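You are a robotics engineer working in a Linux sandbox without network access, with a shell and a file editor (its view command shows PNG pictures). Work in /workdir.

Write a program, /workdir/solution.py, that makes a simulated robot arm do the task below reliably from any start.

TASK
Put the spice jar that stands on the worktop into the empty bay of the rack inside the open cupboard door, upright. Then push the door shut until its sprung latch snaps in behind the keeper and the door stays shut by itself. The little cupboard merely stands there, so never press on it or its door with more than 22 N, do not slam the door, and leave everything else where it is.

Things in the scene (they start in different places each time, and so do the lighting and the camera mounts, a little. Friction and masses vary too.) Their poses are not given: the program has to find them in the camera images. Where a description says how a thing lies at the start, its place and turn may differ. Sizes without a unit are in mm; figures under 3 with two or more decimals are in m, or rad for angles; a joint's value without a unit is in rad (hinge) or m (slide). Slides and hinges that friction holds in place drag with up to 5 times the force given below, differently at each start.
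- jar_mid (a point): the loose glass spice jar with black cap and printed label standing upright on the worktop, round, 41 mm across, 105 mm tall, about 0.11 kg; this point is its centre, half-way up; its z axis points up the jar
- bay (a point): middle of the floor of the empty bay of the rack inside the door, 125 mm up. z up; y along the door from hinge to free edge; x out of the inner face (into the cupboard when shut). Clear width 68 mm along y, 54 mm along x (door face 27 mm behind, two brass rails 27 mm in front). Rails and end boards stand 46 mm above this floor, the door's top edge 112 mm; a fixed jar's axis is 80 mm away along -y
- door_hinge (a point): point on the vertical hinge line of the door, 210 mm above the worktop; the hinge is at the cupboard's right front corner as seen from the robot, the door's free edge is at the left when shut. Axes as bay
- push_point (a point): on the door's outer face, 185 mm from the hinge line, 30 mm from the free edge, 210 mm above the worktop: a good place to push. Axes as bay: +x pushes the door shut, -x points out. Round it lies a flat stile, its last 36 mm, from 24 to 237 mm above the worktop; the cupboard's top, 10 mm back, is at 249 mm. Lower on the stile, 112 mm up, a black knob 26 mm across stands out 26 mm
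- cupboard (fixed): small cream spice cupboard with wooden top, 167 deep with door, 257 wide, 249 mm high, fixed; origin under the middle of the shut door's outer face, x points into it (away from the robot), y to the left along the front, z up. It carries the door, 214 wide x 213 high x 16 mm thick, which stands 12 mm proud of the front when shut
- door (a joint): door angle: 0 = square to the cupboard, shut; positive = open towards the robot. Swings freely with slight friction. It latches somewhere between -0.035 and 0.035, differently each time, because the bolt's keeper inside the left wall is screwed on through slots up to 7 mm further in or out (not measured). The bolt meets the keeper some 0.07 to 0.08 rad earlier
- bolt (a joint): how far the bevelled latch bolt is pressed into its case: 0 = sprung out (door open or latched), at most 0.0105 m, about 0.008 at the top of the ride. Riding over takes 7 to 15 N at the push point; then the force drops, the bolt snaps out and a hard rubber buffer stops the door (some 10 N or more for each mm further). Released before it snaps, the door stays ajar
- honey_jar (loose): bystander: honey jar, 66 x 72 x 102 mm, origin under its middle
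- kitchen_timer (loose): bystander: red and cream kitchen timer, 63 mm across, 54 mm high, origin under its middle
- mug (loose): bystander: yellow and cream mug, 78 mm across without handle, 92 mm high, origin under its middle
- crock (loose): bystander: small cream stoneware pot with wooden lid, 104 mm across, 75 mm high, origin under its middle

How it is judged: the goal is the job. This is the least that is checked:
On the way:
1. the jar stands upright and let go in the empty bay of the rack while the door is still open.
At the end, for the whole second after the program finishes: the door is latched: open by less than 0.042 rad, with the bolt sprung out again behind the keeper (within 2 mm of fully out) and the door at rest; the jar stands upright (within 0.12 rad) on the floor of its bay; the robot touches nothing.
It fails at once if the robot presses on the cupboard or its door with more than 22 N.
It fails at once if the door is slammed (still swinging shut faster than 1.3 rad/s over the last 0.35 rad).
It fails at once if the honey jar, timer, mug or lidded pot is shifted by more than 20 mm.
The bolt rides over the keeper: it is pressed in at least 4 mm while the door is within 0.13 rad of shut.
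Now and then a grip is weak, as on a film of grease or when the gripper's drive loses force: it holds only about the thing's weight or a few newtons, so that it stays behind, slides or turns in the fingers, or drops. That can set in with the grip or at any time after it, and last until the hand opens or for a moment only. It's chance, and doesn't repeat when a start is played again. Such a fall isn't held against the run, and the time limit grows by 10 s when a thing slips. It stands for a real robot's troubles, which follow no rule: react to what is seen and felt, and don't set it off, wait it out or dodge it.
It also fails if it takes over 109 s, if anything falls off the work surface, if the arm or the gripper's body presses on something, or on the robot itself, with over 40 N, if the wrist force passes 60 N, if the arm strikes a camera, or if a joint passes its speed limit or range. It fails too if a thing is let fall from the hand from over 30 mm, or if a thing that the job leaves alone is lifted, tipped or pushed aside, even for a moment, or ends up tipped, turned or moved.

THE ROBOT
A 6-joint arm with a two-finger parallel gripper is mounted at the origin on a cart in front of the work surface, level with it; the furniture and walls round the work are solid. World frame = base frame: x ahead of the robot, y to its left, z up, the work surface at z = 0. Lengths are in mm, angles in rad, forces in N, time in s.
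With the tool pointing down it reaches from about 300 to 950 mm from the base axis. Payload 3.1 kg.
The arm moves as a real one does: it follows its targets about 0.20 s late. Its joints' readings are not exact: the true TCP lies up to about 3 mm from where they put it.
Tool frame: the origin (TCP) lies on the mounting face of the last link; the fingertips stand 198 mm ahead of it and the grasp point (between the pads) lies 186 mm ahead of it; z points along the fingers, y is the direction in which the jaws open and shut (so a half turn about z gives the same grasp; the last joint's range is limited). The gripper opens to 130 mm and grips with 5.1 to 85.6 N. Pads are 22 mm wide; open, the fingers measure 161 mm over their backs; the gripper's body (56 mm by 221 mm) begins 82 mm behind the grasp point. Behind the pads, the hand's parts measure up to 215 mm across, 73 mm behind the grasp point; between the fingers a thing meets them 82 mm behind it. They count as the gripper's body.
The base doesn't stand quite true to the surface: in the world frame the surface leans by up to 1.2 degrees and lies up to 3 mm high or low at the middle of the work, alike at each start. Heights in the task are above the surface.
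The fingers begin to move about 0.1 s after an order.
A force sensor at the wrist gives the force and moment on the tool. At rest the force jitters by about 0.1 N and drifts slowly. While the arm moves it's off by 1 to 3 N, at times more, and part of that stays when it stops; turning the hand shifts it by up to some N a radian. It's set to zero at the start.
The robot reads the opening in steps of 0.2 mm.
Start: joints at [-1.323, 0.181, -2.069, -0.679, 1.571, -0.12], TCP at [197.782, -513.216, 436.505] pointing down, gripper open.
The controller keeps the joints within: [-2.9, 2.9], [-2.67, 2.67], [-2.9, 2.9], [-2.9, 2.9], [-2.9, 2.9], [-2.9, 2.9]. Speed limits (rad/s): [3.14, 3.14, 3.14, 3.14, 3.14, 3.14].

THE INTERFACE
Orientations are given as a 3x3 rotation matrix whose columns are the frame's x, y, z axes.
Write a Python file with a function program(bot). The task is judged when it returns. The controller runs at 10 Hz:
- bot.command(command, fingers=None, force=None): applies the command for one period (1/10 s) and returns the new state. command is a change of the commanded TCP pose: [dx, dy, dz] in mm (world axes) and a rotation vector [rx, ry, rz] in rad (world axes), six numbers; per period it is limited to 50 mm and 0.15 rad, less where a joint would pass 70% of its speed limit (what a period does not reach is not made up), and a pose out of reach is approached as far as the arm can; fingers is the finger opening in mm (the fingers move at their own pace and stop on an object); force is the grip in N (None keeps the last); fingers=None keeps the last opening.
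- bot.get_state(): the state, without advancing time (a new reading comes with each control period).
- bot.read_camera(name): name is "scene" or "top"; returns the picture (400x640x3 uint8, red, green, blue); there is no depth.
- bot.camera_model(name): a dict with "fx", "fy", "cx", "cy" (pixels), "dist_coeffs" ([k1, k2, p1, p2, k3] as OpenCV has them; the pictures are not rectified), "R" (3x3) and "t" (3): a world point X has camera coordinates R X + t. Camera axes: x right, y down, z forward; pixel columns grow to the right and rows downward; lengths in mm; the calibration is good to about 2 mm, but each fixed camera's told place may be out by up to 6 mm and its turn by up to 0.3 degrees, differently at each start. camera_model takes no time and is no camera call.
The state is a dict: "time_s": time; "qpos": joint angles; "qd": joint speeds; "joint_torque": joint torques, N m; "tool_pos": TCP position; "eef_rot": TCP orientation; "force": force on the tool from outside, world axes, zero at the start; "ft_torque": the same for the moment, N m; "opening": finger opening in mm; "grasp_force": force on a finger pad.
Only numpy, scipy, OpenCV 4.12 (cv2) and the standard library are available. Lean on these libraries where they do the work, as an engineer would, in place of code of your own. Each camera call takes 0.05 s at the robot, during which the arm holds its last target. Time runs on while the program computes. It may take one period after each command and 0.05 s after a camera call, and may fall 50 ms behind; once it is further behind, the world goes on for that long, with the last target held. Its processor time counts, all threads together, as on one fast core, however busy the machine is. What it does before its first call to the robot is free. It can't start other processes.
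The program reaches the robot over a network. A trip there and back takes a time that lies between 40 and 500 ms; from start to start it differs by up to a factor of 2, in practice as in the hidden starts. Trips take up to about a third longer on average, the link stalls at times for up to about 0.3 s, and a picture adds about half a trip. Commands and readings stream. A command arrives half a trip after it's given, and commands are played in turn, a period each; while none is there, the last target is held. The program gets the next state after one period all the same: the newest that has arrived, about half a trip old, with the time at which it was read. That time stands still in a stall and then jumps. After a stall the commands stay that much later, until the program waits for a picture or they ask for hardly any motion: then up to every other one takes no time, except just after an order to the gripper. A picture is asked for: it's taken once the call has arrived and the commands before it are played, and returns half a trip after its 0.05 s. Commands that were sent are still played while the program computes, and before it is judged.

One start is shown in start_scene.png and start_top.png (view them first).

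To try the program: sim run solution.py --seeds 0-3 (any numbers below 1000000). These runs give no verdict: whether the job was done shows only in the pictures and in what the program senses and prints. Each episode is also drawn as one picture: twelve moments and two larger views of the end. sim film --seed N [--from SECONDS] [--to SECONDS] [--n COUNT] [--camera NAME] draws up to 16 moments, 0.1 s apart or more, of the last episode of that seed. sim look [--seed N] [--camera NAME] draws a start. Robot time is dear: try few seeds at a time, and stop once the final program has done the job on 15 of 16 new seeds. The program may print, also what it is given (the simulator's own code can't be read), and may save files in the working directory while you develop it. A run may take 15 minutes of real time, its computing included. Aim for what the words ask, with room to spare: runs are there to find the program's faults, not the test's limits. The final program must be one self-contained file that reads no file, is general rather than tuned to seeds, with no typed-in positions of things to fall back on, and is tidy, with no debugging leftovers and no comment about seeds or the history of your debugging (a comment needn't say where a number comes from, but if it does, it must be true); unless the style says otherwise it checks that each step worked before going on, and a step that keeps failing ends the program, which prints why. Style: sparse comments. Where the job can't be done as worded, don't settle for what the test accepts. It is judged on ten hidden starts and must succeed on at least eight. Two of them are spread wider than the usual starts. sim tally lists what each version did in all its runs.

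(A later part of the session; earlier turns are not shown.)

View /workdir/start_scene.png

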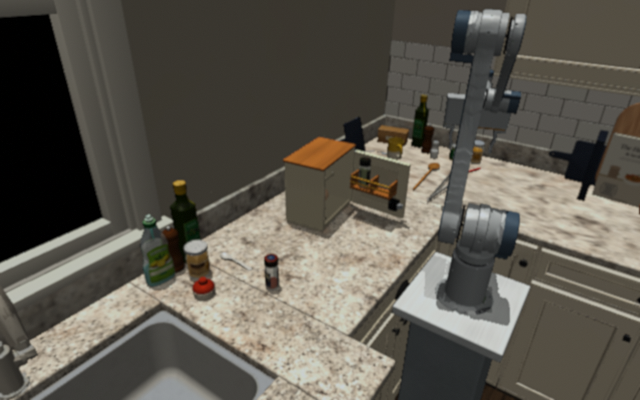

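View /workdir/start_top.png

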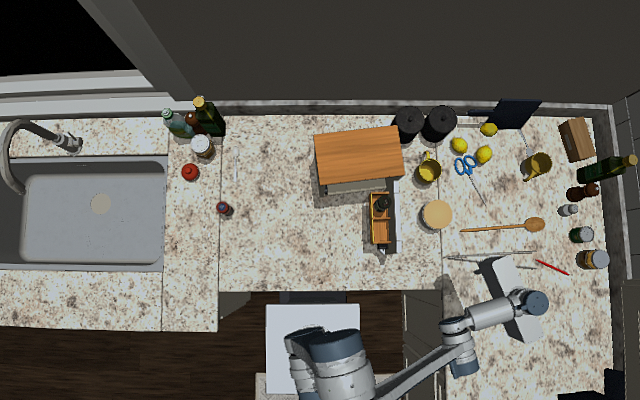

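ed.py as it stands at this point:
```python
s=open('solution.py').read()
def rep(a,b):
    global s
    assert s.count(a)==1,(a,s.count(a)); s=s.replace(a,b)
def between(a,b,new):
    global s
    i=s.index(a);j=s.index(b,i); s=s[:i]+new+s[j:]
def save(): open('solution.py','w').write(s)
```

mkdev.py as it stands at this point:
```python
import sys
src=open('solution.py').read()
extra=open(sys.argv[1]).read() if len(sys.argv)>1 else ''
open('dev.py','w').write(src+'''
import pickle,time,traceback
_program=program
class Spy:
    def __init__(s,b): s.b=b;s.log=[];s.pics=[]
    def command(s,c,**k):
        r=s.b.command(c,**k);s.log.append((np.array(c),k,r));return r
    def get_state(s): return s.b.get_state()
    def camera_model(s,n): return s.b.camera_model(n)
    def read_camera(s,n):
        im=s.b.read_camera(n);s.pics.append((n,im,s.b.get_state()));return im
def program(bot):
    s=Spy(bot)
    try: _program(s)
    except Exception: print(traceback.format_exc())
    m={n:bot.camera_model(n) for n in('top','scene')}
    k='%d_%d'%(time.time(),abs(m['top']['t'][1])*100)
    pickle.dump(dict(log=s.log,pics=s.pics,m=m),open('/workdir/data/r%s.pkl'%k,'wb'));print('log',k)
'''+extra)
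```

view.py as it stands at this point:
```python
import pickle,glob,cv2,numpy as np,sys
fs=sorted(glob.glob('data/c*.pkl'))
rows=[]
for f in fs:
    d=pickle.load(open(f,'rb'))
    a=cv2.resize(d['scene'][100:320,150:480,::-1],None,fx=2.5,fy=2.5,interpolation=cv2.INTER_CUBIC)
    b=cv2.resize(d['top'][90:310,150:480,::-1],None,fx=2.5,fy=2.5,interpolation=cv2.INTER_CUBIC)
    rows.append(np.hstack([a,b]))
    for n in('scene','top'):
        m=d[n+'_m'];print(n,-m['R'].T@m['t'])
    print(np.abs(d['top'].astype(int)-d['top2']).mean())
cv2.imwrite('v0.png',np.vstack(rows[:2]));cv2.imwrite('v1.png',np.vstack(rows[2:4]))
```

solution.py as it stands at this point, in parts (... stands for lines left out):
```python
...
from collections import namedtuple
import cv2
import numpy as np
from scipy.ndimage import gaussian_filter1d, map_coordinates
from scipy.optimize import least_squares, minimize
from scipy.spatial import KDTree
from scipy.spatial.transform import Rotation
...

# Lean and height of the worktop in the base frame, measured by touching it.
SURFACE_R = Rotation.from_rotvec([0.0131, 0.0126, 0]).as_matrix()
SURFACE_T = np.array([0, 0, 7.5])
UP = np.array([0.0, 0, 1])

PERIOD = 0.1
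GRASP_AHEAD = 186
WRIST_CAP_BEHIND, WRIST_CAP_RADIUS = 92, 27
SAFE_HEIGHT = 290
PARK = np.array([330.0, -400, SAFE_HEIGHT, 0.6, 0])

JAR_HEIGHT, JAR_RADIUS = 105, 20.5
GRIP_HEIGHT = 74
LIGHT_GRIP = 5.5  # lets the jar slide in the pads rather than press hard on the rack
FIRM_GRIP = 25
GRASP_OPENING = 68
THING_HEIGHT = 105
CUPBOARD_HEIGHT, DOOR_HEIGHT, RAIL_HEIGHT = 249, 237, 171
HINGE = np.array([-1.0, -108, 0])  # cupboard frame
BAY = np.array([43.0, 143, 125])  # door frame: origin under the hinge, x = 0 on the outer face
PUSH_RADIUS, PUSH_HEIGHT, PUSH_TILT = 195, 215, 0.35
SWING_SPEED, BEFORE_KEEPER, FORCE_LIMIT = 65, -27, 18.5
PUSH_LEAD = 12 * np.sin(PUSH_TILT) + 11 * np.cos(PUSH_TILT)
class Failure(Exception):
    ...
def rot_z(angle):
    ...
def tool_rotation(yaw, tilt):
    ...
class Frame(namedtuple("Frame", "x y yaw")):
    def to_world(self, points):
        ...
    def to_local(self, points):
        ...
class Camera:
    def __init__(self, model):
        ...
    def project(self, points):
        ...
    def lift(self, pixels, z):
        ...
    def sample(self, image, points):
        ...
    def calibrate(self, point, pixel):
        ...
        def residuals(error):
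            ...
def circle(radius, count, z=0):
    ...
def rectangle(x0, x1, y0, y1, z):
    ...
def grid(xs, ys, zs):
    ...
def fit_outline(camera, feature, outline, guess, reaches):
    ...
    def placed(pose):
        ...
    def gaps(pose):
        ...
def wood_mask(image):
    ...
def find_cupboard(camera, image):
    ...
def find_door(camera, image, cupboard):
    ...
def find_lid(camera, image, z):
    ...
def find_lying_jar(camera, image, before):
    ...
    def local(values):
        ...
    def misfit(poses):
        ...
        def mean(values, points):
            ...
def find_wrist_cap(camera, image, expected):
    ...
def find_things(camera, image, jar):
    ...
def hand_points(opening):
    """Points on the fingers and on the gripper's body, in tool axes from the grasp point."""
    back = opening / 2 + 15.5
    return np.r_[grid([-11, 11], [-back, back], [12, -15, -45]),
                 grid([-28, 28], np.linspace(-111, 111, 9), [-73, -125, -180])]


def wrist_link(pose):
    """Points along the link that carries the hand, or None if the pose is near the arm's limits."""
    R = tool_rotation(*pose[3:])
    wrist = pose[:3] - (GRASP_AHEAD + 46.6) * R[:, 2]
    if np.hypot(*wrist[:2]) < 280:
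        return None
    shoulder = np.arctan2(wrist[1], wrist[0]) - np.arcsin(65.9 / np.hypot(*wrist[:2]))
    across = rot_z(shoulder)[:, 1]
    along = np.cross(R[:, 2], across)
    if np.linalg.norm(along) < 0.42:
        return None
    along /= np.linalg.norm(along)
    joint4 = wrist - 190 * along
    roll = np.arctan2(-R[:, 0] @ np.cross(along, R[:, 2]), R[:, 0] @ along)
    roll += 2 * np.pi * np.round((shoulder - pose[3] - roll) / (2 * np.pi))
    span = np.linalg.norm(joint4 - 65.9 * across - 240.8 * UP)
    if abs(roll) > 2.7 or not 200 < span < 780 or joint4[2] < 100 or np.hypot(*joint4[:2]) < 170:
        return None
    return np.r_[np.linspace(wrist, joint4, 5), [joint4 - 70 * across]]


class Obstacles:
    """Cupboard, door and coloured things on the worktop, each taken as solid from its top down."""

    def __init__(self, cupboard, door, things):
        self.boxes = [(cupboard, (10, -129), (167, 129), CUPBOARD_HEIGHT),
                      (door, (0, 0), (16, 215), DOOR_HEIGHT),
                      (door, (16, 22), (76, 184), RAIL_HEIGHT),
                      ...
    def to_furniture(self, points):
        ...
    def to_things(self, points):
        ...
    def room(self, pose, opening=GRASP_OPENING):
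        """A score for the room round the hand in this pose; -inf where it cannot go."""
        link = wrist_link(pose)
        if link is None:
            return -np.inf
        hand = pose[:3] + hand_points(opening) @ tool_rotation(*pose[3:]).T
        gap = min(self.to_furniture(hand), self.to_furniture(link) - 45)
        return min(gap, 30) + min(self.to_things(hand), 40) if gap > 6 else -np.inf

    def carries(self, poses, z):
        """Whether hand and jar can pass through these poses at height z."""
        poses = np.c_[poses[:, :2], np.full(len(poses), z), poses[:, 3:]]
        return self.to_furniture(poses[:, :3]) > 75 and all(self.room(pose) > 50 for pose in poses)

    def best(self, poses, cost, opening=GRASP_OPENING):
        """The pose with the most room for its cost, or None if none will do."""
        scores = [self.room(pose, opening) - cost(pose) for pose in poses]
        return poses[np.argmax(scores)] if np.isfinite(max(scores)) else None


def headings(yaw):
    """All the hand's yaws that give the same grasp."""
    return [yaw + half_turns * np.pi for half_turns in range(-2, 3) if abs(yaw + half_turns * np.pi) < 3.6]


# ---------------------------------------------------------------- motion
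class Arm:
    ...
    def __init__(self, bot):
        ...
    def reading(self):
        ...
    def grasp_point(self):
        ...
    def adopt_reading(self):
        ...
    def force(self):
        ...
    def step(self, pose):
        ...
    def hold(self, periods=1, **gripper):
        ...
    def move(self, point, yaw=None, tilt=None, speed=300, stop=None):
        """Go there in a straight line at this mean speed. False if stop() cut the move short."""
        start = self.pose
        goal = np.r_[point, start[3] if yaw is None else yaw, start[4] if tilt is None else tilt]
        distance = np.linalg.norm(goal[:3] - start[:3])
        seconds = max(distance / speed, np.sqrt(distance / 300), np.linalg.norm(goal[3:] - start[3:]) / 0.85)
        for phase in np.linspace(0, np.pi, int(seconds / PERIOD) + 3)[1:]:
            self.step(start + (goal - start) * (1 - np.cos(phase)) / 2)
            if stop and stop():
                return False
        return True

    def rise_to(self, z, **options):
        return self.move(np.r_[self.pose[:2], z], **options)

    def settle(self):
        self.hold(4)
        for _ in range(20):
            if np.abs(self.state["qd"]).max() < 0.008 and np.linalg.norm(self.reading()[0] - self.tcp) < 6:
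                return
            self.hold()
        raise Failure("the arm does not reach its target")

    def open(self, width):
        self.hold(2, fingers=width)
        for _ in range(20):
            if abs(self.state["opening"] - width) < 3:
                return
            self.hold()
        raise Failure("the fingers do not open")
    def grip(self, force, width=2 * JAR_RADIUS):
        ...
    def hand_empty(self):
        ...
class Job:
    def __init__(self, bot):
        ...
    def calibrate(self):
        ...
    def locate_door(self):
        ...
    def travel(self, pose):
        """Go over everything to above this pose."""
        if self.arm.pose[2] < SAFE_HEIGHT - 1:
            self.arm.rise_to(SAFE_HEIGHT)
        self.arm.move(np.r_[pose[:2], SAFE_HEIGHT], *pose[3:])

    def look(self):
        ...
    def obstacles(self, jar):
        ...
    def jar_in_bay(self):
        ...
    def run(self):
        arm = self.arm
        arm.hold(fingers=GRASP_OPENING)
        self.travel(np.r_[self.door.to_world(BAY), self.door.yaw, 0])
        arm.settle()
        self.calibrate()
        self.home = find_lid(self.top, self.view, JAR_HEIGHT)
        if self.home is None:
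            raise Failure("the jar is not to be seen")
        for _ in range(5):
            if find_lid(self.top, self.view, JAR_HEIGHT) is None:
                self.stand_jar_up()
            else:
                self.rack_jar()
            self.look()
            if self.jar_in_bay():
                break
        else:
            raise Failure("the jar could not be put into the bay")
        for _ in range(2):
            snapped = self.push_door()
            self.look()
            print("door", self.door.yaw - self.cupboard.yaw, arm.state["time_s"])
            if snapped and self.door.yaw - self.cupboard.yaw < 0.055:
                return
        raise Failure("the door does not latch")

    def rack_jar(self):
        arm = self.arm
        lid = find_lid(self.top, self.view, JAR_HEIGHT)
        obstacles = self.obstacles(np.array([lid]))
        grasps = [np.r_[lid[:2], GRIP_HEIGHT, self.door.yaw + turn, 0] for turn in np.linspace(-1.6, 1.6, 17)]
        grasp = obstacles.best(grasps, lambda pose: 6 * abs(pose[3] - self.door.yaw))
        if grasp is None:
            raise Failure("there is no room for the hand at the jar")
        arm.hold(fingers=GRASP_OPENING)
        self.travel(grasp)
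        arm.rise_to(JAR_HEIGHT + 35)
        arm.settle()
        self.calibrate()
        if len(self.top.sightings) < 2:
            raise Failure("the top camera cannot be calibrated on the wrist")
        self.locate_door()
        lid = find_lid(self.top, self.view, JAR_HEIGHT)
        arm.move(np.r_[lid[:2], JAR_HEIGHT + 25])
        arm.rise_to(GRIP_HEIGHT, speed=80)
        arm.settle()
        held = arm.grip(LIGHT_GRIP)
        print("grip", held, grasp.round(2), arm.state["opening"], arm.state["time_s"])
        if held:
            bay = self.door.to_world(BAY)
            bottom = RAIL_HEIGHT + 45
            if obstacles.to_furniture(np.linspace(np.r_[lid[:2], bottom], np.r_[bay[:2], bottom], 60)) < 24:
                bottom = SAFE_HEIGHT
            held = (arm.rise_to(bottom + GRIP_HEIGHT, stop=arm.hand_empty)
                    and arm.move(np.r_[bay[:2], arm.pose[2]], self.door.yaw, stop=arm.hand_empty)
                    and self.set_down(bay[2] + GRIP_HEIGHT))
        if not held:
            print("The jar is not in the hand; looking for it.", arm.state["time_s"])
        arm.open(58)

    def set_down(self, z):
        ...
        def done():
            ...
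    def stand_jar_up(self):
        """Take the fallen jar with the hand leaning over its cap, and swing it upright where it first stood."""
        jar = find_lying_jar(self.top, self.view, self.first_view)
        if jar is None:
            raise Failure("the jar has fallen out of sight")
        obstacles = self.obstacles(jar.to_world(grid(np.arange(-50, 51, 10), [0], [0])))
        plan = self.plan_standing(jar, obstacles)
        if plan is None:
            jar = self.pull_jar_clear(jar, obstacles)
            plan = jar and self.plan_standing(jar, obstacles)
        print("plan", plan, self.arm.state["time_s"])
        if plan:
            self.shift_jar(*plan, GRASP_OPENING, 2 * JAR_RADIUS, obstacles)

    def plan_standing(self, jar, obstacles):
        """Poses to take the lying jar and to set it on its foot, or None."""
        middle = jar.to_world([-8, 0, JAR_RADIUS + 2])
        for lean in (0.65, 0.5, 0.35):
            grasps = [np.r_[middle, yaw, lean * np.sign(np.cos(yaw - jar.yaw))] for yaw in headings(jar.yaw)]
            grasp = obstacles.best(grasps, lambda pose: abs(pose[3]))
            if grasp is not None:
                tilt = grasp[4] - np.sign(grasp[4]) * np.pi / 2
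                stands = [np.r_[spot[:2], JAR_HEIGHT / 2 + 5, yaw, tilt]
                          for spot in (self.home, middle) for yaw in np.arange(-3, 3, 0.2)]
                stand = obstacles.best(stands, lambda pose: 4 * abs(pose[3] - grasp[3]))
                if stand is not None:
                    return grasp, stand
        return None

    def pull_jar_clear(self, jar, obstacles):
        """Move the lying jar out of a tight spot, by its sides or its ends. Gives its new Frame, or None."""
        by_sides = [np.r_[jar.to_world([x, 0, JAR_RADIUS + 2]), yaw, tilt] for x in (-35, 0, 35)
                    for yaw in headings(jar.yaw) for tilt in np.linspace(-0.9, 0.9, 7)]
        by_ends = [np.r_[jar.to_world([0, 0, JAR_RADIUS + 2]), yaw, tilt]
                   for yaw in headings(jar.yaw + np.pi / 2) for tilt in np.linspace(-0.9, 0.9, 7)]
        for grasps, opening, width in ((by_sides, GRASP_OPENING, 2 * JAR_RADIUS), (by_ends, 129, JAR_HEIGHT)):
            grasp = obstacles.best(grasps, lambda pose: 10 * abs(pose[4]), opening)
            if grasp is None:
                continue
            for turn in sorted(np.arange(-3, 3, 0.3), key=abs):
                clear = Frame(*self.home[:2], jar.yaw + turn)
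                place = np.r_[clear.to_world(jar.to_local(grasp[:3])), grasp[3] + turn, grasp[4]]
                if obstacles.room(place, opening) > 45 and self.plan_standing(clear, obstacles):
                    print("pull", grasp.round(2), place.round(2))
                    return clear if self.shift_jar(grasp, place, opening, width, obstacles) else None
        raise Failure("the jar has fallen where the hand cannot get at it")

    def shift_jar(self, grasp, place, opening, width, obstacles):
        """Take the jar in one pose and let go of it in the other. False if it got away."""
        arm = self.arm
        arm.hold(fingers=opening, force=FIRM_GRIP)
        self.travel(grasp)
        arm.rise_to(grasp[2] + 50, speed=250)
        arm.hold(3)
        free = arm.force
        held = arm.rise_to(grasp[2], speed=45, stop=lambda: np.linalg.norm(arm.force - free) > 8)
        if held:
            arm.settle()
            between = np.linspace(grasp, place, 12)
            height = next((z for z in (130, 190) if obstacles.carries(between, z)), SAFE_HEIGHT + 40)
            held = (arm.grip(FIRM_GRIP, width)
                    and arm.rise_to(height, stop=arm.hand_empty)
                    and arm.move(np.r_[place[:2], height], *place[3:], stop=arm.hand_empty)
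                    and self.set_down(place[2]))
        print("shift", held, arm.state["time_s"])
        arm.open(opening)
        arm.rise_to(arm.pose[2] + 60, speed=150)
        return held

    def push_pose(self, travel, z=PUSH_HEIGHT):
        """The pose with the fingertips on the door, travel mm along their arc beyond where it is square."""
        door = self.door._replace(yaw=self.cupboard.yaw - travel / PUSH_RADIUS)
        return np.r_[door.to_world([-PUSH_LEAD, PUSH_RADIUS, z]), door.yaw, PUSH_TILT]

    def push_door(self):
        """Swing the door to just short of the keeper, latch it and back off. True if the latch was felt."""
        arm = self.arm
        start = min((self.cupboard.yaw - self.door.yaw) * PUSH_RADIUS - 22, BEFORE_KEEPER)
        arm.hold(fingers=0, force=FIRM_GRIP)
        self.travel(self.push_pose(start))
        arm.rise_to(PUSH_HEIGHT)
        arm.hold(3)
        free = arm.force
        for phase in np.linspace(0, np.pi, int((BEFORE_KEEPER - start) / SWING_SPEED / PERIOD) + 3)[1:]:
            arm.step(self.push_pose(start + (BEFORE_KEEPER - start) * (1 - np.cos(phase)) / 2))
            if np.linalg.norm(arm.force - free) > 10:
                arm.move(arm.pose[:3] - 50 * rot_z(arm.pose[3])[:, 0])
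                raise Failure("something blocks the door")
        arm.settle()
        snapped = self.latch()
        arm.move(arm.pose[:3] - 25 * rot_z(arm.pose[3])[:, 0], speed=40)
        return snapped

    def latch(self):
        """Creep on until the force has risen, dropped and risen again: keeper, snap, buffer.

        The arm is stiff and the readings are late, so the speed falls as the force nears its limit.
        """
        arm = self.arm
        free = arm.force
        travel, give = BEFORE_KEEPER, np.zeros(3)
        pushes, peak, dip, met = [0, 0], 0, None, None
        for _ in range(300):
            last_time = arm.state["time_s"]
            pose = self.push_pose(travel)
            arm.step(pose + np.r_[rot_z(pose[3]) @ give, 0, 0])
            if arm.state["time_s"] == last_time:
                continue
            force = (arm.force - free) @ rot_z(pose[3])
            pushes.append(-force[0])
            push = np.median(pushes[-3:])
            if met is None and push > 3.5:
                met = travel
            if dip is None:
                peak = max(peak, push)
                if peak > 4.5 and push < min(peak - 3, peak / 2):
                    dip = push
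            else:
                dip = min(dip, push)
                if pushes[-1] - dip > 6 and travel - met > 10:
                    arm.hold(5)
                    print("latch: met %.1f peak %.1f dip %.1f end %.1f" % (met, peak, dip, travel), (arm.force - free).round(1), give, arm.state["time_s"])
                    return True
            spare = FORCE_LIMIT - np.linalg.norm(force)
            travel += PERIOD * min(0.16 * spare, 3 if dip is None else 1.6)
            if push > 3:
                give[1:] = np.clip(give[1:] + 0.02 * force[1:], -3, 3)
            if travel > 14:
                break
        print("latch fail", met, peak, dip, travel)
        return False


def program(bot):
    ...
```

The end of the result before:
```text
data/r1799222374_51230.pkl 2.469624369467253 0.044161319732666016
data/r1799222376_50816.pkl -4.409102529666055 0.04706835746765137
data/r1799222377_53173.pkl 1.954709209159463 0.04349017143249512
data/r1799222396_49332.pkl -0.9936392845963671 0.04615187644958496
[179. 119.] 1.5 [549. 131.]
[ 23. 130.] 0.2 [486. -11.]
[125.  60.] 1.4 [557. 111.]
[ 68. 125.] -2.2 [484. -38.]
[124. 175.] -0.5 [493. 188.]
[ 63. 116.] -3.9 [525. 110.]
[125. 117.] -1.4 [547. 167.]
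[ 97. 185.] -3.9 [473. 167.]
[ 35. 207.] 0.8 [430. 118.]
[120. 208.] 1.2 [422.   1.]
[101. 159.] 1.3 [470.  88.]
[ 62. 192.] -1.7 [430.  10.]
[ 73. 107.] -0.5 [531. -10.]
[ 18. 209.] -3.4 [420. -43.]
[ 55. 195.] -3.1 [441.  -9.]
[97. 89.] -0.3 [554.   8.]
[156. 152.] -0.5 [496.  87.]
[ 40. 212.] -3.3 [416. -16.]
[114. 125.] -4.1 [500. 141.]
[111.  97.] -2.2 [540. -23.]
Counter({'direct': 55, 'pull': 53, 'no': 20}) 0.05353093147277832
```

```bash
cd /workdir; python3 - <<'E'
from ed import *
rep('''                    and self.set_down(place[2]))''','''                    and arm.rise_to(place[2] + 20, speed=200, stop=arm.hand_empty)
                    and self.set_down(place[2]))''')
between("        for _ in range(2):\n            snapped","    def rack_jar",'''        for _ in range(2):
            buffer = self.push_door()
            self.look()
            print("door", buffer, self.door_travel(), arm.state["time_s"])
            if buffer is not None and self.door_travel() > buffer - 8:
                return
        raise Failure("the door does not latch")

''')
rep('''    def push_pose(''','''    def door_travel(self):
        return (self.cupboard.yaw - self.door.yaw) * PUSH_RADIUS

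    def push_pose(''')
rep("(self.cupboard.yaw - self.door.yaw) * PUSH_RADIUS - 22","self.door_travel() - 22")
rep("snapped = self.latch()","buffer = self.latch()");rep("return snapped","return buffer")
rep("True if the latch was felt","Gives what latch() gives")
rep('''arm.state["time_s"])
                    return True''','''arm.state["time_s"])
                    return travel''')
rep('''dip, travel)
        return False''','''dip, travel)
        return None''')
rep("        The arm is stiff and","        Gives the travel at the buffer, or None if that was not felt.\n        The arm is stiff and")
save()
E
sed -i '/push_door/d' drop.txt; python3 mkdev.py drop.txt; sim run dev.py --seeds 5-7
```

```text
seed 5: ran (21.35 s, 0.26 s of it while the program computed)
  peaks (forces smoothed over 0.04 s; joint_speed as a share of its limit): {'wrist_N': 3.33, 'joint_speed': 0.36}
  printed:
    drop at 7
    cap [ 330.6 -399.3  570.9] [-1.1  3.2  0. ]
    cap [493.1  97.3 567.7] [ 0.4 -2.6  0. ]
    cap [458.8 241.3 418.3] [-1.1 -1.1  0. ]
    grip True [458.89 241.48  74.     1.18   0.  ] 40.59 14.275
    The jar is not in the hand; looking for it. 15.8917
    lying [552.85 202.25   2.75] -1.39 24
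    Stopped: the jar has fallen where the hand cannot get at it
    log 1799222661_51887
seed 6: ran (41.99 s, 0.28 s of it while the program computed)
  peaks (forces smoothed over 0.04 s; joint_speed as a share of its limit): {'wrist_N': 12.46, 'joint_speed': 0.44}
  printed:
    drop at 15
    cap [ 330.3 -399.5  570.8] [ 1.1 -1.7  0. ]
    cap [472.2 -83.3 567.7] [-0.2  1.3  0. ]
    cap [460.1 317.9 418.5] [-2.2 -0.4  0. ]
    grip True [460.02 317.92  74.     1.41   0.  ] 40.59 13.5417
    The jar is not in the hand; looking for it. 15.85
    lying [453.89 104.05   1.53] -1.29 6
    plan (array([453.59205015,  96.05651921,  22.5       ,   1.53390803,
             0.5       ]), array([453.59205015,  96.05651921,  57.5       ,   1.6       ,
            -1.07079633])) 18.3583
    down 2.753788396007721 13.006868815291675 30.2417
    shift True 30.2417
    in bay [156.7  61.6 105. ] 1.4062604336208473
    Stopped: the arm does not reach its target
    log 1799222679_50453
seed 7: ran (43.26 s, 0.29 s of it while the program computed)
  peaks (forces smoothed over 0.04 s; joint_speed as a share of its limit): {'wrist_N': 12.46, 'joint_speed': 0.71}
  printed:
    drop at 10
    cap [ 330.5 -399.3  570.8] [0.5 0.6 0. ]
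    cap [474.8  27.7 567.7] [-0.9 -0.3  0. ]
    cap [412.4 208.4 418.2] [-1.1  0.7  0. ]
    grip True [412.58 208.65  74.     1.39   0.  ] 40.59 13.4333
    The jar is not in the hand; looking for it. 15.2167
    lying [503.4  185.34   2.93] -1.39 16
    plan (array([ 5.11224194e+02,  1.83656779e+02,  2.25000000e+01, -2.12013613e-01,
           -3.50000000e-01]), array([412.57610991, 208.65197855,  57.5       ,  -1.2       ,
             1.22079633])) 17.9417
    down 2.43733985173607 12.261267039577719 30.35
    shift True 30.35
    in bay [143.2  97.4 105. ] 1.390768112718705
    Stopped: the arm does not reach its target
    log 1799222679_50476
seed 5 drawn, picture: /workdir/pics/film_30_5.png
seed 6 drawn, picture: /workdir/pics/film_30_6.png
seed 7 drawn, picture: /workdir/pics/film_30_7.png
3 run
```

```bash
cd /workdir; sim film --seed 7 --from 20 --to 42 --n 16 --camera scene; python3 - <<'E'
import pickle,numpy as np
np.set_printoptions(precision=2,suppress=True,linewidth=200)
for f in ('50453','50476'):
  d=pickle.load(open(f'data/r1799222679_{f}.pkl','rb'))
  for c,k,s in d['log'][::5]:
    if s['time_s']>18: print('%.1f'%s['time_s'],c,s['tool_pos']+186*s['eef_rot'][:,2],s['qpos'],s['force'],round(s['opening']))
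E
```

```text
picture: /workdir/pics/part_0_7.png
18.3 [0. 0. 0. 0. 0. 0.] [ 358.31 -345.08  288.36] [-0.9   0.03 -2.11 -0.54  1.57 -1.64] [-1.76 -2.51 -0.54] 58
19.4 [ 1.7  14.51  0.1   0.01 -0.01  0.03] [ 333.66 -403.67  287.96] [-1.    0.08 -2.05 -0.54  1.57 -1.6 ] [-1.19 -0.67  0.25] 58
19.9 [ 7.09 31.69 -0.9   0.03 -0.02  0.07] [ 342.64 -369.46  288.56] [-0.97  0.04 -2.09 -0.54  1.6  -1.63] [-1.05 -0.86 -0.29] 68
20.4 [11.56 28.74 -2.2   0.04 -0.01  0.07] [ 381.99 -217.48  290.36] [-0.77 -0.11 -2.22 -0.49  1.76 -1.72] [-1.09  0.46  0.9 ] 68
20.9 [ 4.07  8.32 -0.83  0.01 -0.    0.02] [419.86 -65.15 292.3 ] [-0.5  -0.16 -2.27 -0.47  1.91 -1.75] [-0.64 -0.36  0.84] 68
21.4 [ -0.38   0.4  -30.31   0.     0.     0.  ] [449.23  73.78 291.34] [-0.23 -0.08 -2.24 -0.48  2.05 -1.75] [-0.62  0.28  0.36] 68
21.9 [ -0.19   0.2  -15.44   0.     0.     0.  ] [459.27  92.38 253.17] [-0.19  0.01 -2.3  -0.65  2.07 -1.75] [-0.87  0.43  1.39] 68
22.4 [-0.01  0.01 -0.73  0.    0.    0.  ] [457.63  94.12 108.29] [-0.19  0.41 -2.51 -1.26  2.07 -1.75] [-1.4  -0.9  -1.15] 68
22.9 [-0.07  0.08 -5.85  0.    0.    0.  ] [455.09  95.13  75.02] [-0.19  0.54 -2.55 -1.42  2.08 -1.74] [-1.3  -1.1  -0.22] 68
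23.4 [-0.04  0.04 -3.42  0.    0.    0.  ] [454.3   95.44  55.39] [-0.19  0.61 -2.56 -1.5   2.08 -1.74] [-1.43 -1.16 -0.19] 68
23.9 [0. 0. 0. 0. 0. 0.] [453.86  95.81  29.56] [-0.19  0.71 -2.57 -1.61  2.08 -1.74] [-1.23 -1.18 -0.55] 68
24.4 [0. 0. 0. 0. 0. 0.] [453.87  95.85  25.58] [-0.19  0.73 -2.57 -1.63  2.08 -1.74] [-1.12 -1.44 -0.25] 68
24.9 [0. 0. 0. 0. 0. 0.] [453.8   95.91  25.5 ] [-0.19  0.73 -2.57 -1.63  2.08 -1.74] [-1.4  -1.5   0.91] 41
25.4 [ 0.27 -0.28 21.55  0.    0.    0.  ] [453.81  95.91  25.51] [-0.19  0.73 -2.57 -1.63  2.08 -1.74] [-1.08 -1.19  0.43] 41
25.9 [ 0.1   1.57  0.87 -0.01  0.    0.  ] [452.63  96.07  61.35] [-0.19  0.58 -2.56 -1.47  2.08 -1.74] [-0.88 -1.03 -1.65] 41
26.4 [ 0.64 16.93  4.07 -0.09  0.    0.01] [453.77  94.87 129.96] [-0.18  0.33 -2.5  -1.17  2.06 -1.74] [-1.28 -1.29 -1.55] 41
26.9 [-0.4  21.58 -7.48 -0.12  0.    0.01] [453.18  93.13 130.28] [-0.05  0.3  -2.47 -1.18  1.78 -1.59] [-1.09 -1.88 -1.93] 41
27.4 [ -0.83   9.61 -11.34  -0.08  -0.     0.  ] [453.09  94.87 130.97] [ 0.23  0.32 -2.38 -1.03  1.24 -1.32] [-1.1  -1.39 -0.91] 41
27.9 [-0.04  0.05 -3.52  0.    0.    0.  ] [452.92  94.48 131.35] [ 0.42  0.41 -2.24 -0.63  0.8  -0.99] [-1.13 -1.59 -0.51] 41
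28.4 [-0.04  0.05 -3.52  0.    0.    0.  ] [454.16  94.59 128.21] [ 0.46  0.46 -2.16 -0.41  0.67 -0.83] [-1.55 -1.79  0.44] 41
28.9 [-0.07  0.07 -5.3   0.    0.    0.  ] [454.7   95.23  83.66] [ 0.46  0.57 -2.19 -0.54  0.66 -0.82] [-1.58 -0.91 -1.23] 41
29.4 [-0.01  0.01 -0.89  0.    0.    0.  ] [454.55  95.28  73.82] [ 0.46  0.59 -2.19 -0.57  0.66 -0.82] [-0.77 -1.36  0.19] 41
29.9 [0. 0. 0. 0. 0. 0.] [455.6   95.41  65.08] [ 0.46  0.62 -2.2  -0.6   0.66 -0.82] [-2.78 -0.67 10.1 ] 41
30.4 [0. 0. 0. 0. 0. 0.] [456.39  95.25  62.97] [ 0.46  0.62 -2.2  -0.61  0.65 -0.82] [-3.63 -0.97 13.26] 41
30.8 [ 0.05 -0.05  4.02  0.    0.    0.  ] [454.29  95.53  60.6 ] [ 0.46  0.63 -2.2  -0.61  0.66 -0.82] [-0.79 -1.55  0.8 ] 65
31.4 [ 0.05 -0.05  4.02  0.    0.    0.  ] [452.75  94.84  62.48] [ 0.46  0.62 -2.2  -0.6   0.66 -0.82] [-1.24 -1.51 -0.06] 68
31.9 [ 0.38 -0.39 29.9   0.    0.    0.  ] [453.92  94.68 115.7 ] [ 0.46  0.49 -2.17 -0.44  0.66 -0.82] [-1.8  -1.3   0.75] 68
32.5 [ 0.3  -4.02  1.13  0.01  0.   -0.01] [456.45  93.78 207.21] [ 0.46  0.31 -2.07 -0.16  0.66 -0.83] [-1.17 -0.93  1.71] 68
32.9 [ -0.24 -42.28   9.31   0.07  -0.01  -0.07] [456.37  89.58 289.92] [ 0.45  0.18 -1.95  0.07  0.66 -0.84] [-1.72 -0.37 -0.27] 68
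33.4 [-12.08 -56.36   6.43   0.07  -0.04  -0.08] [434.94  -2.66 292.42] [ 0.22  0.05 -2.09 -0.15  0.8  -1.03] [-1.2  -1.38  0.4 ] 68
33.9 [-12.05 -28.64   0.57   0.03  -0.04  -0.05] [ 390.34 -171.82  286.77] [-0.34 -0.07 -2.21 -0.45  1.14 -1.34] [-0.22 -0.65  1.28] 68
34.4 [0. 0. 0. 0. 0. 0.] [ 349.57 -322.65  283.53] [-0.83 -0.01 -2.15 -0.55  1.47 -1.53] [-1.18 -1.38  0.3 ] 68
35.5 [ 4.55 18.1   0.18  0.   -0.    0.03] [ 339.7  -369.79  283.5 ] [-0.96  0.04 -2.11 -0.56  1.57 -1.56] [-1.57 -0.42 -0.16] 68
36.1 [10.4  41.38  0.41  0.   -0.    0.07] [ 348.55 -337.82  284.28] [-0.91  0.   -2.14 -0.56  1.57 -1.56] [-3.01 -0.86  0.13] 68
36.5 [ 8.82 35.09  0.35  0.   -0.    0.06] [ 390.58 -182.59  286.97] [-0.59 -0.12 -2.25 -0.54  1.58 -1.5 ] [-1.2  -1.64  0.39] 68
37.1 [ 0.94  3.73  0.04  0.   -0.    0.01] [438.62  25.76 287.12] [-0.1  -0.1  -2.23 -0.54  1.59 -1.35] [-2.41 -1.39  1.59] 68
37.6 [ -0.33   0.34 -26.04   0.     0.     0.  ] [461.17 119.85 287.  ] [ 0.11 -0.02 -2.16 -0.56  1.59 -1.3 ] [-1.72 -0.68  0.38] 68
38.1 [0. 0. 0. 0. 0. 0.] [464.79 123.54 206.91] [ 0.11  0.13 -2.3  -0.86  1.59 -1.29] [-2.19 -0.84 -0.11] 68
38.5 [0. 0. 0. 0. 0. 0.] [462.29 123.97 140.82] [ 0.12  0.29 -2.4  -1.12  1.59 -1.29] [-1.41 -1.17 -0.16] 68
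39.0 [0. 0. 0. 0. 0. 0.] [461.34 123.7  138.6 ] [ 0.12  0.3  -2.41 -1.12  1.59 -1.29] [-1.35 -1.26  0.11] 68
39.5 [0. 0. 0. 0. 0. 0.] [461.22 123.66 138.44] [ 0.12  0.3  -2.41 -1.12  1.59 -1.29] [-1.39 -1.4   0.07] 68
40.1 [0. 0. 0. 0. 0. 0.] [461.2  123.66 138.43] [ 0.12  0.3  -2.41 -1.12  1.59 -1.29] [-1.45 -1.51  0.12] 68
18.8 [ 1.2   3.16  0.03 -0.    0.   -0.  ] [ 333.7  -403.63  287.98] [-1.01  0.08 -2.05 -0.54  1.57 -1.6 ] [-0.94  0.04  0.07] 58
19.2 [12.23 30.61  0.08 -0.01  0.02 -0.04] [ 335.9  -398.95  288.4 ] [-1.    0.07 -2.05 -0.54  1.57 -1.58] [-1.28 -1.35  0.45] 68
19.8 [17.73 40.85 -0.44 -0.01  0.03 -0.06] [ 369.52 -297.87  289.58] [-0.79 -0.02 -2.13 -0.51  1.52 -1.24] [1.28 1.22 0.81] 68
20.2 [13.79 30.79 -0.8   0.    0.02 -0.05] [ 424.99 -116.    290.11] [-0.38 -0.05 -2.1  -0.32  1.5  -0.57] [-0.71  2.41  1.3 ] 68
20.7 [ 3.5   7.91 -0.27  0.    0.01 -0.01] [482.04  73.61 292.32] [-0.    0.1  -1.88 -0.11  1.61  0.06] [ 0.19  0.85 -0.17] 68
21.2 [ -0.38   0.4  -30.31   0.     0.     0.  ] [511.56 173.07 292.92] [ 0.15  0.22 -1.72 -0.03  1.7   0.33] [0.28 1.15 0.03] 68
21.8 [ -0.19   0.2  -15.44   0.     0.     0.  ] [516.32 181.02 218.2 ] [ 0.16  0.31 -1.84 -0.24  1.71  0.35] [ 0.11  0.16 -0.6 ] 68
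22.2 [-0.01  0.01 -0.73  0.    0.    0.  ] [513.11 182.38  87.24] [ 0.16  0.51 -2.01 -0.61  1.71  0.35] [ 0.04  0.11 -1.03] 68
22.8 [-0.07  0.08 -5.85  0.    0.    0.  ] [512.5  182.68  74.84] [ 0.16  0.53 -2.02 -0.65  1.71  0.35] [-0.12  0.28  0.02] 68
23.2 [-0.04  0.04 -3.42  0.    0.    0.  ] [511.93 182.89  53.74] [ 0.16  0.57 -2.04 -0.7   1.71  0.35] [-0.35  0.34  0.4 ] 68
23.7 [0. 0. 0. 0. 0. 0.] [511.56 183.19  29.86] [ 0.16  0.62 -2.05 -0.77  1.71  0.35] [-0.13  0.44 -0.  ] 68
24.2 [0. 0. 0. 0. 0. 0.] [511.6  183.28  25.85] [ 0.16  0.63 -2.05 -0.78  1.71  0.35] [-0.41  0.33 -0.19] 68
24.7 [0. 0. 0. 0. 0. 0.] [511.57 183.4   25.81] [ 0.16  0.63 -2.05 -0.78  1.71  0.35] [-0.45  0.11  1.07] 40
25.2 [ 0.3  -0.31 23.92  0.    0.    0.  ] [511.56 183.38  25.8 ] [ 0.16  0.63 -2.05 -0.78  1.71  0.35] [-0.4   0.18  1.22] 40
25.8 [-5.28  0.37  1.39 -0.01 -0.02 -0.01] [511.07 183.12  88.  ] [ 0.16  0.51 -2.01 -0.6   1.71  0.35] [-0.81  0.22 -0.97] 40
26.2 [-19.67   6.72   1.25  -0.03  -0.08  -0.05] [511.38 181.99 132.66] [ 0.16  0.41 -2.   -0.54  1.7   0.38] [-0.14 -0.26 -1.53] 40
26.7 [-17.15  17.55  -7.96  -0.07  -0.08  -0.07] [493.99 186.21 132.44] [ 0.23  0.38 -2.26 -1.04  1.59  0.64] [-0.96 -0.11 -1.27] 40
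27.2 [ -3.61  13.44 -12.17  -0.07  -0.04  -0.05] [462.3  195.   132.66] [ 0.45  0.49 -2.49 -1.57  1.16  1.14] [ 0.65  0.38 -1.27] 40
27.7 [ 0.25  2.64 -3.75 -0.02 -0.01 -0.01] [429.77 201.18 130.2 ] [ 0.69  0.5  -2.41 -1.12  0.67  1.83] [-0.71  0.68 -1.65] 40
28.2 [ -0.17   0.17 -13.12   0.     0.     0.  ] [414.26 205.72 134.29] [ 0.75  0.48 -2.17 -0.34  0.54  2.38] [-0.15  1.03 -1.65] 40
28.7 [0. 0. 0. 0. 0. 0.] [414.18 207.72 101.16] [ 0.76  0.56 -2.16 -0.37  0.53  2.42] [-0.43  0.41 -1.84] 40
29.2 [-0.    0.   -0.21  0.    0.    0.  ] [413.57 207.67  82.46] [ 0.76  0.61 -2.17 -0.42  0.53  2.42] [ 0.06  0.23 -1.41] 41
29.7 [-0.01  0.01 -0.89  0.    0.    0.  ] [413.26 207.65  68.01] [ 0.76  0.64 -2.18 -0.46  0.53  2.42] [-0.24  0.24 -1.56] 41
30.2 [0. 0. 0. 0. 0. 0.] [415.33 208.48  65.63] [ 0.76  0.65 -2.18 -0.48  0.52  2.42] [-2.53  0.57 10.59] 41
30.8 [0. 0. 0. 0. 0. 0.] [415.48 208.59  64.74] [ 0.76  0.65 -2.18 -0.48  0.52  2.42] [-2.65 -0.35 12.  ] 41
31.2 [ 0.19 -0.2  15.    0.    0.    0.  ] [413.28 207.94  62.38] [ 0.76  0.66 -2.18 -0.48  0.53  2.42] [ 0.05  0.16 -0.4 ] 68
31.8 [ 0.19 -0.2  15.    0.    0.    0.  ] [412.22 206.99  87.95] [ 0.76  0.59 -2.17 -0.4   0.53  2.42] [-0.17  0.37 -0.81] 68
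32.2 [ 0.29 -0.3  22.98  0.    0.    0.  ] [413.47 206.41 140.7 ] [ 0.76  0.47 -2.14 -0.25  0.53  2.42] [-0.19  0.63 -1.97] 68
32.7 [ -5.54 -13.54   3.41   0.02   0.01   0.03] [416.01 205.83 257.41] [ 0.76  0.26 -2.    0.09  0.53  2.41] [-0.28  0.67  0.81] 68
33.2 [ -9.75 -39.43   8.13   0.04   0.03   0.08] [415.   188.59 294.59] [ 0.73  0.14 -2.07 -0.01  0.51  2.25] [ 0.07  0.63 -0.62] 68
33.8 [ -0.1  -50.44   7.6    0.03   0.06   0.1 ] [411.96 123.41 288.  ] [ 0.6   0.08 -2.51 -1.02  0.55  1.56] [-0.52  1.23 -0.31] 68
34.2 [  7.41 -36.24   3.33  -0.01   0.06   0.09] [414.67  24.23 273.5 ] [ 0.24  0.28 -2.8  -2.01  0.92  0.74] [-0.31  0.7   0.59] 68
34.8 [  3.81 -15.39   0.3   -0.02   0.03   0.05] [ 421.12 -139.77  265.3 ] [-0.47  0.1  -2.71 -1.74  1.58 -0.35] [0.02 0.47 0.32] 68
35.2 [0. 0. 0. 0. 0. 0.] [ 419.37 -246.39  262.19] [-0.71  0.06 -2.48 -1.28  1.65 -0.95] [-0.52 -1.06 -0.95] 68
36.3 [ 1.31  9.18  0.1   0.   -0.    0.01] [ 419.97 -281.76  258.96] [-0.75  0.09 -2.4  -1.19  1.64 -1.14] [-0.94  0.16 -0.1 ] 68
36.8 [ 4.94 34.58  0.39  0.   -0.    0.05] [ 422.79 -266.5   258.74] [-0.72  0.08 -2.41 -1.19  1.63 -1.14] [-2.13 -0.64 -0.1 ] 68
37.3 [ 6.16 43.09  0.49  0.   -0.    0.06] [ 445.66 -133.93  260.51] [-0.45  0.   -2.49 -1.2   1.61 -1.03] [0.08 0.74 0.67] 68
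37.8 [ 4.36 30.55  0.35  0.   -0.    0.04] [476.58  81.66 263.47] [ 0.04  0.04 -2.44 -1.2   1.55 -0.81] [-0.86  0.71 -0.21] 68
38.3 [ 0.44  3.08  0.03  0.   -0.    0.  ] [500.56 282.63 265.74] [ 0.42  0.21 -2.22 -1.14  1.52 -0.68] [-0.64  0.39  0.08] 68
38.8 [ -0.33   0.34 -26.04   0.     0.     0.  ] [510.33 362.63 264.45] [ 0.54  0.3  -2.09 -1.1   1.51 -0.66] [-0.58  0.18  0.72] 68
39.3 [0. 0. 0. 0. 0. 0.] [512.7  367.05 184.45] [ 0.54  0.47 -2.17 -1.35  1.51 -0.66] [-0.82  0.38  0.13] 68
39.8 [0. 0. 0. 0. 0. 0.] [510.65 367.09 118.09] [ 0.54  0.63 -2.21 -1.55  1.51 -0.66] [-1.16 -0.44 -0.11] 68
40.3 [0. 0. 0. 0. 0. 0.] [510.03 366.83 116.46] [ 0.54  0.63 -2.21 -1.55  1.51 -0.66] [-1.06 -0.31 -0.01] 68
40.8 [0. 0. 0. 0. 0. 0.] [509.97 366.78 116.33] [ 0.54  0.63 -2.21 -1.55  1.51 -0.66] [-1.12 -0.15 -0.2 ] 68
41.3 [0. 0. 0. 0. 0. 0.] [509.97 366.77 116.32] [ 0.54  0.63 -2.21 -1.55  1.51 -0.66] [-1.1  -0.3  -0.16] 68
```

```bash
cd /workdir; python3 - <<'E'
from ed import *
between("def wrist_link(pose):","class Obstacles",'''def solve_arm(pose):
    """Joint angles for a pose, and points along the link that carries the hand."""
    R = tool_rotation(*pose[3:])
    wrist = pose[:3] - (GRASP_AHEAD + FLANGE) * R[:, 2]
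    q1 = np.arctan2(wrist[1], wrist[0]) - np.arcsin(min(SIDE_OFFSET / np.hypot(*wrist[:2]), 1))
    outwards, across, _ = rot_z(q1).T
    along = np.cross(R[:, 2], across)
    along /= np.linalg.norm(along) + 1e-9
    joint4 = wrist - WRIST_LINK * along
    out, up = joint4 @ outwards, joint4[2] - SHOULDER_HEIGHT
    bend = np.arccos(np.clip((out ** 2 + up ** 2 - UPPER_ARM ** 2 - FOREARM ** 2) / (2 * UPPER_ARM * FOREARM), -1, 1))
    q2 = np.arctan2(out, up) - np.arctan2(FOREARM * np.sin(bend), UPPER_ARM + FOREARM * np.cos(bend))
    q4 = np.arctan2(along @ outwards, along[2]) - q2 - bend
    q6 = np.arctan2(-R[:, 0] @ np.cross(along, R[:, 2]), R[:, 0] @ along)
    q6 += 2 * np.pi * np.round((q1 - pose[3] - q6) / (2 * np.pi))
    joints = np.array([q1, q2, -bend, q4, np.arccos(R[:, 2] @ across), q6])
    return joints, np.r_[np.linspace(wrist, joint4, 5), [joint4 - 70 * across]]


''')
rep('''        link = wrist_link(pose)
        if link is None:
            return -np.inf
''','''        joints, link = solve_arm(pose)
        if (np.abs(joints).max() > 2.72 or joints[2] > -0.5 or joints[4] < 0.42
                or link[:, 2].min() < 100 or np.hypot(*link[:, :2].T).min() < 170):
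            return -np.inf
''')
rep("GRASP_AHEAD = 186\n","SHOULDER_HEIGHT, SIDE_OFFSET, UPPER_ARM, FOREARM, WRIST_LINK, FLANGE = 240.8, 65.9, 469.4, 349.1, 190, 46.6\nGRASP_AHEAD = 186\n")
rep('''        seconds = max(distance / speed, np.sqrt(distance / 300), np.linalg.norm(goal[3:] - start[3:]) / 0.85)
''','''        joints, links = map(np.array, zip(*map(solve_arm, np.linspace(start, goal, 9))))
        # Slow enough that the controller's limits per period cut nothing off.
        seconds = max(distance / speed, np.sqrt(distance / 300), np.linalg.norm(goal[3:] - start[3:]) / 0.85,
                      8 * np.linalg.norm(np.diff(links[:, 0], axis=0), axis=1).max() / 300,
                      8 * np.abs(np.diff(joints, axis=0)).max() / 1.2)
''')
between("    def settle(self):","    def open(",'''    def settle(self):
        """Wait until the arm is at rest on its target."""
        self.hold(4)
        for _ in range(20):
            if np.abs(self.state["qd"]).max() < 0.008 and np.linalg.norm(self.reading()[0] - self.tcp) < 6:
                return
            self.hold()
        raise Failure("the arm does not reach its target")

''')
rep('''            self.arm.rise_to(SAFE_HEIGHT)
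''','''            self.arm.rise_to(SAFE_HEIGHT)
        if abs(self.arm.pose[4]) > 0.7:
            self.arm.move(self.arm.pose[:3], tilt=0)
''')
between("    def carries(","    def best(",'''    def carry_height(self, start, goal):
        """The lowest height at which hand and jar can go from one pose to the other, or None."""
        poses = np.linspace(start, goal, 12)
        for poses[:, 2] in (130, 190, 260, 330):
            if self.to_furniture(poses[:, :3]) > 60 and all(self.room(pose) > 45 for pose in poses):
                return poses[0, 2]
        return None

''')
between("    def best(","def headings",'''    def ranked(self, poses, cost, opening=GRASP_OPENING):
        """The poses that will do, those with the most room for their cost first."""
        scores = np.array([self.room(pose, opening) - cost(pose) for pose in poses])
        return [poses[i] for i in np.argsort(-scores) if np.isfinite(scores[i])]


''')
rep('''        grasp = obstacles.best(grasps, lambda pose: 6 * abs(pose[3] - self.door.yaw))
        if grasp is None:
''','''        grasps = obstacles.ranked(grasps, lambda pose: 6 * abs(pose[3] - self.door.yaw))
        if not grasps:
''')
rep('''        self.travel(grasp)
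        arm.rise_to(JAR_HEIGHT + 35)''','''        self.travel(grasps[0])
        arm.rise_to(JAR_HEIGHT + 35)''')
rep('held, grasp.round(2)','held, grasps[0].round(2)')
between("    def plan_standing","    def shift_jar",'''    def plan_standing(self, jar, obstacles):
        """Where to take the lying jar, how high to carry it and where to set it on its foot; or None."""
        middle = jar.to_world([-8, 0, JAR_RADIUS + 2])
        for lean in (0.65, 0.5, 0.35):
            grasps = [np.r_[middle, yaw, lean * np.sign(np.cos(yaw - jar.yaw))] for yaw in headings(jar.yaw)]
            for grasp in obstacles.ranked(grasps, lambda pose: abs(pose[3])):
                tilt = grasp[4] - np.sign(grasp[4]) * np.pi / 2
                stands = [np.r_[spot[:2], JAR_HEIGHT / 2 + 7, yaw, tilt]
                          for spot in (self.home, middle) for yaw in np.arange(-3, 3, 0.2)]
                for stand in obstacles.ranked(stands, lambda pose: 4 * abs(pose[3] - grasp[3])
                                              + 0.1 * np.linalg.norm(pose[:2] - self.home[:2]))[:6]:
                    height = obstacles.carry_height(grasp, stand)
                    if height:
                        return grasp, height, stand
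        return None

    def pull_jar_clear(self, jar, obstacles):
        """Move the lying jar out of a tight spot, by its sides or its ends. Gives its new Frame, or None."""
        by_sides = [np.r_[jar.to_world([x, 0, JAR_RADIUS + 2]), yaw, tilt] for x in (-35, 0, 35)
                    for yaw in headings(jar.yaw) for tilt in np.linspace(-0.9, 0.9, 7)]
        by_ends = [np.r_[jar.to_world([0, 0, JAR_RADIUS + 2]), yaw, tilt]
                   for yaw in headings(jar.yaw + np.pi / 2) for tilt in np.linspace(-0.9, 0.9, 7)]
        for grasps, opening, width in ((by_sides, GRASP_OPENING, 2 * JAR_RADIUS), (by_ends, 129, JAR_HEIGHT)):
            for grasp in obstacles.ranked(grasps, lambda pose: 10 * abs(pose[4]), opening)[:2]:
                for turn in sorted(np.arange(-3, 3, 0.3), key=abs):
                    clear = Frame(*self.home[:2], jar.yaw + turn)
                    place = np.r_[clear.to_world(jar.to_local(grasp[:3])), grasp[3] + turn, grasp[4]]
                    height = obstacles.room(place, opening) > 45 and obstacles.carry_height(grasp, place)
                    if height and self.plan_standing(clear, obstacles):
                        print("pull", grasp.round(2), height, place.round(2))
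                        return clear if self.shift_jar(grasp, height, place, opening, width) else None
        raise Failure("the jar has fallen where the hand cannot get at it")

''')
rep("def shift_jar(self, grasp, place, opening, width, obstacles)","def shift_jar(self, grasp, height, place, opening=GRASP_OPENING, width=2 * JAR_RADIUS)")
rep("self.shift_jar(*plan, GRASP_OPENING, 2 * JAR_RADIUS, obstacles)","self.shift_jar(*plan)")
between("            between = np.linspace","            held = (arm.grip(FIRM","")
rep('print("plan", plan,','print("plan", plan and [np.round(x, 2).tolist() for x in plan],')
save()
E
cat > cov.py <<'E'
import pickle,numpy as np,glob,time
from solution import *
d=pickle.load(open('data/r1799222679_50476.pkl','rb'));e=0
class B:
    def get_state(s): return st
for c,k,st in d['log']:
    a=Arm(B());e=max(e,np.abs(solve_arm(a.pose)[0]-st['qpos']).max()) if st['time_s']>6 else 0
print('ik err',e)
rng=np.random.default_rng(0)
from collections import Counter
import io,contextlib
C=Counter();tm=0
for f in sorted(glob.glob('data/c*.pkl')):
    d=pickle.load(open(f,'rb'));J=Job.__new__(Job);J.top=Camera(d['top_m']);J.view=d['top'];J.locate_door();J.home=find_lid(J.top,J.view,105)
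    J.shift_jar=lambda *a:True
    ob=J.obstacles(np.array([J.home]));bay=J.door.to_world(BAY)
    for i in range(8):
        p=J.home+(bay-J.home)*rng.uniform(0,.8)+rng.normal(0,50,3);jar=Frame(p[0],p[1],rng.uniform(-3.14,3.14));t=time.time()
        if (pl:=J.plan_standing(jar,ob)): C['direct',pl[1]]+=1
        else:
            try:
                with contextlib.redirect_stdout(io.StringIO()): J.pull_jar_clear(jar,ob)
                C['pull']+=1
            except Failure: C['no']+=1
        tm=max(tm,time.time()-t)
print(C,tm)
E
python3 cov.py; python3 mkdev.py drop.txt; sim run dev.py --seeds 6,7,9,10
```

```text
ik err 2.1564245333271623
Counter({'pull': 54, ('direct', np.float64(130.0)): 50, 'no': 20, ('direct', np.float64(260.0)): 2, ('direct', np.float64(190.0)): 2}) 0.16605687141418457
seed 6: ran (78.32 s, 0.33 s of it while the program computed)
  peaks (forces smoothed over 0.04 s; joint_speed as a share of its limit): {'wrist_N': 12.99, 'joint_speed': 0.45}
  printed:
    drop at 15
    cap [ 330.3 -399.5  570.8] [ 1.1 -1.7  0. ]
    cap [472.2 -83.3 567.7] [-0.2  1.3  0. ]
    cap [460.1 317.9 418.3] [-2.  -0.3  0. ]
    grip True [460.02 317.92  74.     1.41   0.  ] 40.59 13.7
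    The jar is not in the hand; looking for it. 14.6
    in bay [360.3  89.4 105. ] 1.4061780753761055
    cap [460.1 317.9 418.3] [-0.6 -0.5  0. ]
    grip True [460.   317.86  74.     1.41   0.  ] 40.59 26.9333
    The jar is not in the hand; looking for it. 27.8333
    in bay [359.6  91.  105. ] 1.4061457403580075
    cap [458.4 317.4 418.5] [-1.2 -0.1  0. ]
    grip True [458.26 317.42  74.     1.41   0.  ] 40.59 39.9917
    down 0.40950065662266866 3.161107428303791 45.2917
    in bay [ 1.00e+00 -1.00e-01  1.05e+02] 1.4053620809395262
    latch: met -4.8 peak 6.9 dip -0.8 end 9.7 [-10.5   0.2   5.1] [ 0.         -0.05500391  1.19065649] 72.625
    door 9.702779683624607 6.5675232014306415 76.2167
    The jar is in its bay and the door is latched.
    log 1799222875_50453
seed 7: ran (61.31 s, 0.34 s of it while the program computed)
  peaks (forces smoothed over 0.04 s; joint_speed as a share of its limit): {'wrist_N': 11.74, 'joint_speed': 0.44}
  printed:
    drop at 10
    cap [ 330.5 -399.3  570.8] [0.5 0.6 0. ]
    cap [474.8  27.8 567.7] [-0.9 -0.4  0. ]
    cap [412.4 208.5 418.4] [-1.2  0.7  0. ]
    grip True [412.55 208.72  74.     1.39   0.  ] 40.59 13.4417
    The jar is not in the hand; looking for it. 14.3667
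    in bay [143.7 100.7 105. ] 1.3902483953869629
    cap [412.9 206.8 418.3] [ 0.4 -0.4  0. ]
    grip True [412.99 206.97  74.     1.39   0.  ] 40.59 25.8
    down 0.2743432025822017 5.972079584722826 30.5
    in bay [  0.4  -0.9 105. ] 1.3900626376973821
    latch: met -16.1 peak 7.8 dip -0.6 end -0.3 [-9.8 -0.8  4.6] [ 0.         -0.61218797  1.67027115] 55.3
    door -0.27293708464255906 -1.5775544254872118 59.2833
    The jar is in its bay and the door is latched.
    log 1799222848_50476
seed 9: ran (94.64 s, 0.44 s of it while the program computed)
  peaks (forces smoothed over 0.04 s; joint_speed as a share of its limit): {'wrist_N': 13.61, 'joint_speed': 0.54}
  printed:
    drop at 8
    cap [ 330.5 -399.3  570.8] [6.3 3.6 0. ]
    cap [482.4 -36.5 567.7] [0.9 1.  0. ]
    cap [406.6 155.1 418.3] [-0.5 -0.7  0. ]
    grip True [406.81 155.27  74.     1.35   0.  ] 40.59 13.6333
    The jar is not in the hand; looking for it. 15.225
    lying [522.21 132.28   2.95] -1.35 29
    pull [ 5.2221e+02  1.3228e+02  2.2500e+01 -1.9000e-01 -0.0000e+00] 130.0 [ 4.0681e+02  1.5527e+02  2.2500e+01 -1.9000e-01 -0.0000e+00]
    down -0.2434189596874603 1.4331073569005999 29.15
    shift True 29.15
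    plan [[414.67, 153.77, 22.5, -0.19, -0.5], 130.0, [406.81, 155.27, 59.5, -1.0, 1.07]] 30.4583
    down 0.9646775137828882 6.858718102555303 42.7417
    shift True 42.7417
    in bay [148.6 121.3 105. ] 1.3530584022550047
    cap [408.  150.  418.3] [ 0.4 -0.7  0. ]
    grip True [408.15 150.21  74.     1.35   0.  ] 40.59 57.3833
    down 0.30850893970307425 3.8074691713027793 62.175
    in bay [  0.8   1.  105. ] 1.3531453734201777
    latch: met -7.3 peak 7.7 dip -0.8 end 7.8 [-11.1  -1.    5.7] [0.        0.0963637 1.5141454] 88.9083
    door 7.817476445027723 4.19811320731767 92.5
    The jar is in its bay and the door is latched.
    log 1799222873_52056
seed 10: ran (92.22 s, 0.37 s of it while the program computed)
  peaks (forces smoothed over 0.04 s; joint_speed as a share of its limit): {'wrist_N': 11.88, 'joint_speed': 0.54}
  printed:
    drop at 9
    cap [ 330.5 -399.3  570.8] [-0.5  2.8  0. ]
    cap [470.2 -26.7 567.7] [ 0.7 -1.7  0. ]
    cap [441.9 221.1 418.5] [-1.6  0.6  0. ]
    grip True [441.94 221.29  74.     1.25   0.  ] 40.59 13.3417
    The jar is not in the hand; looking for it. 15.0417
    lying [555.73 195.05   2.85] -1.41 9
    pull [ 5.8923e+02  1.8490e+02  2.2500e+01 -2.9000e-01 -0.0000e+00] 130.0 [ 4.7543e+02  2.1114e+02  2.2500e+01 -2.9000e-01 -0.0000e+00]
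    down 0.25095434244258286 6.4395425074772 28.9833
    shift True 28.9833
    plan [[449.6, 218.97, 22.5, -0.29, -0.65], 130.0, [441.94, 221.29, 59.5, -0.6, 0.92]] 30.3
    down 1.052905895357668 5.528410065364946 41.8833
    shift True 41.8833
    in bay [199.7 108.6 105. ] 1.2491474976087302
    cap [443.8 219.3 418.3] [-0.1 -0.2  0. ]
    grip True [443.9  219.46  74.     1.25   0.  ] 40.59 56.2333
    down 0.361247686966351 5.882944752116734 61.125
    in bay [  0.4   0.8 105. ] 1.2491866278226638
    latch: met -11.9 peak 6.8 dip -0.7 end 3.8 [-10.3   0.2   4.6] [ 0.         -0.23234833  1.16667172] 86.3583
    door 3.7558689809934256 0.7258154176142002 90.175
    The jar is in its bay and the door is latched.
    log 1799222865_51203
seed 6 drawn, picture: /workdir/pics/film_34_6.png
seed 7 drawn, picture: /workdir/pics/film_34_7.png
seed 9 drawn, picture: /workdir/pics/film_34_9.png
seed 10 drawn, picture: /workdir/pics/film_34_10.png
4 run
```

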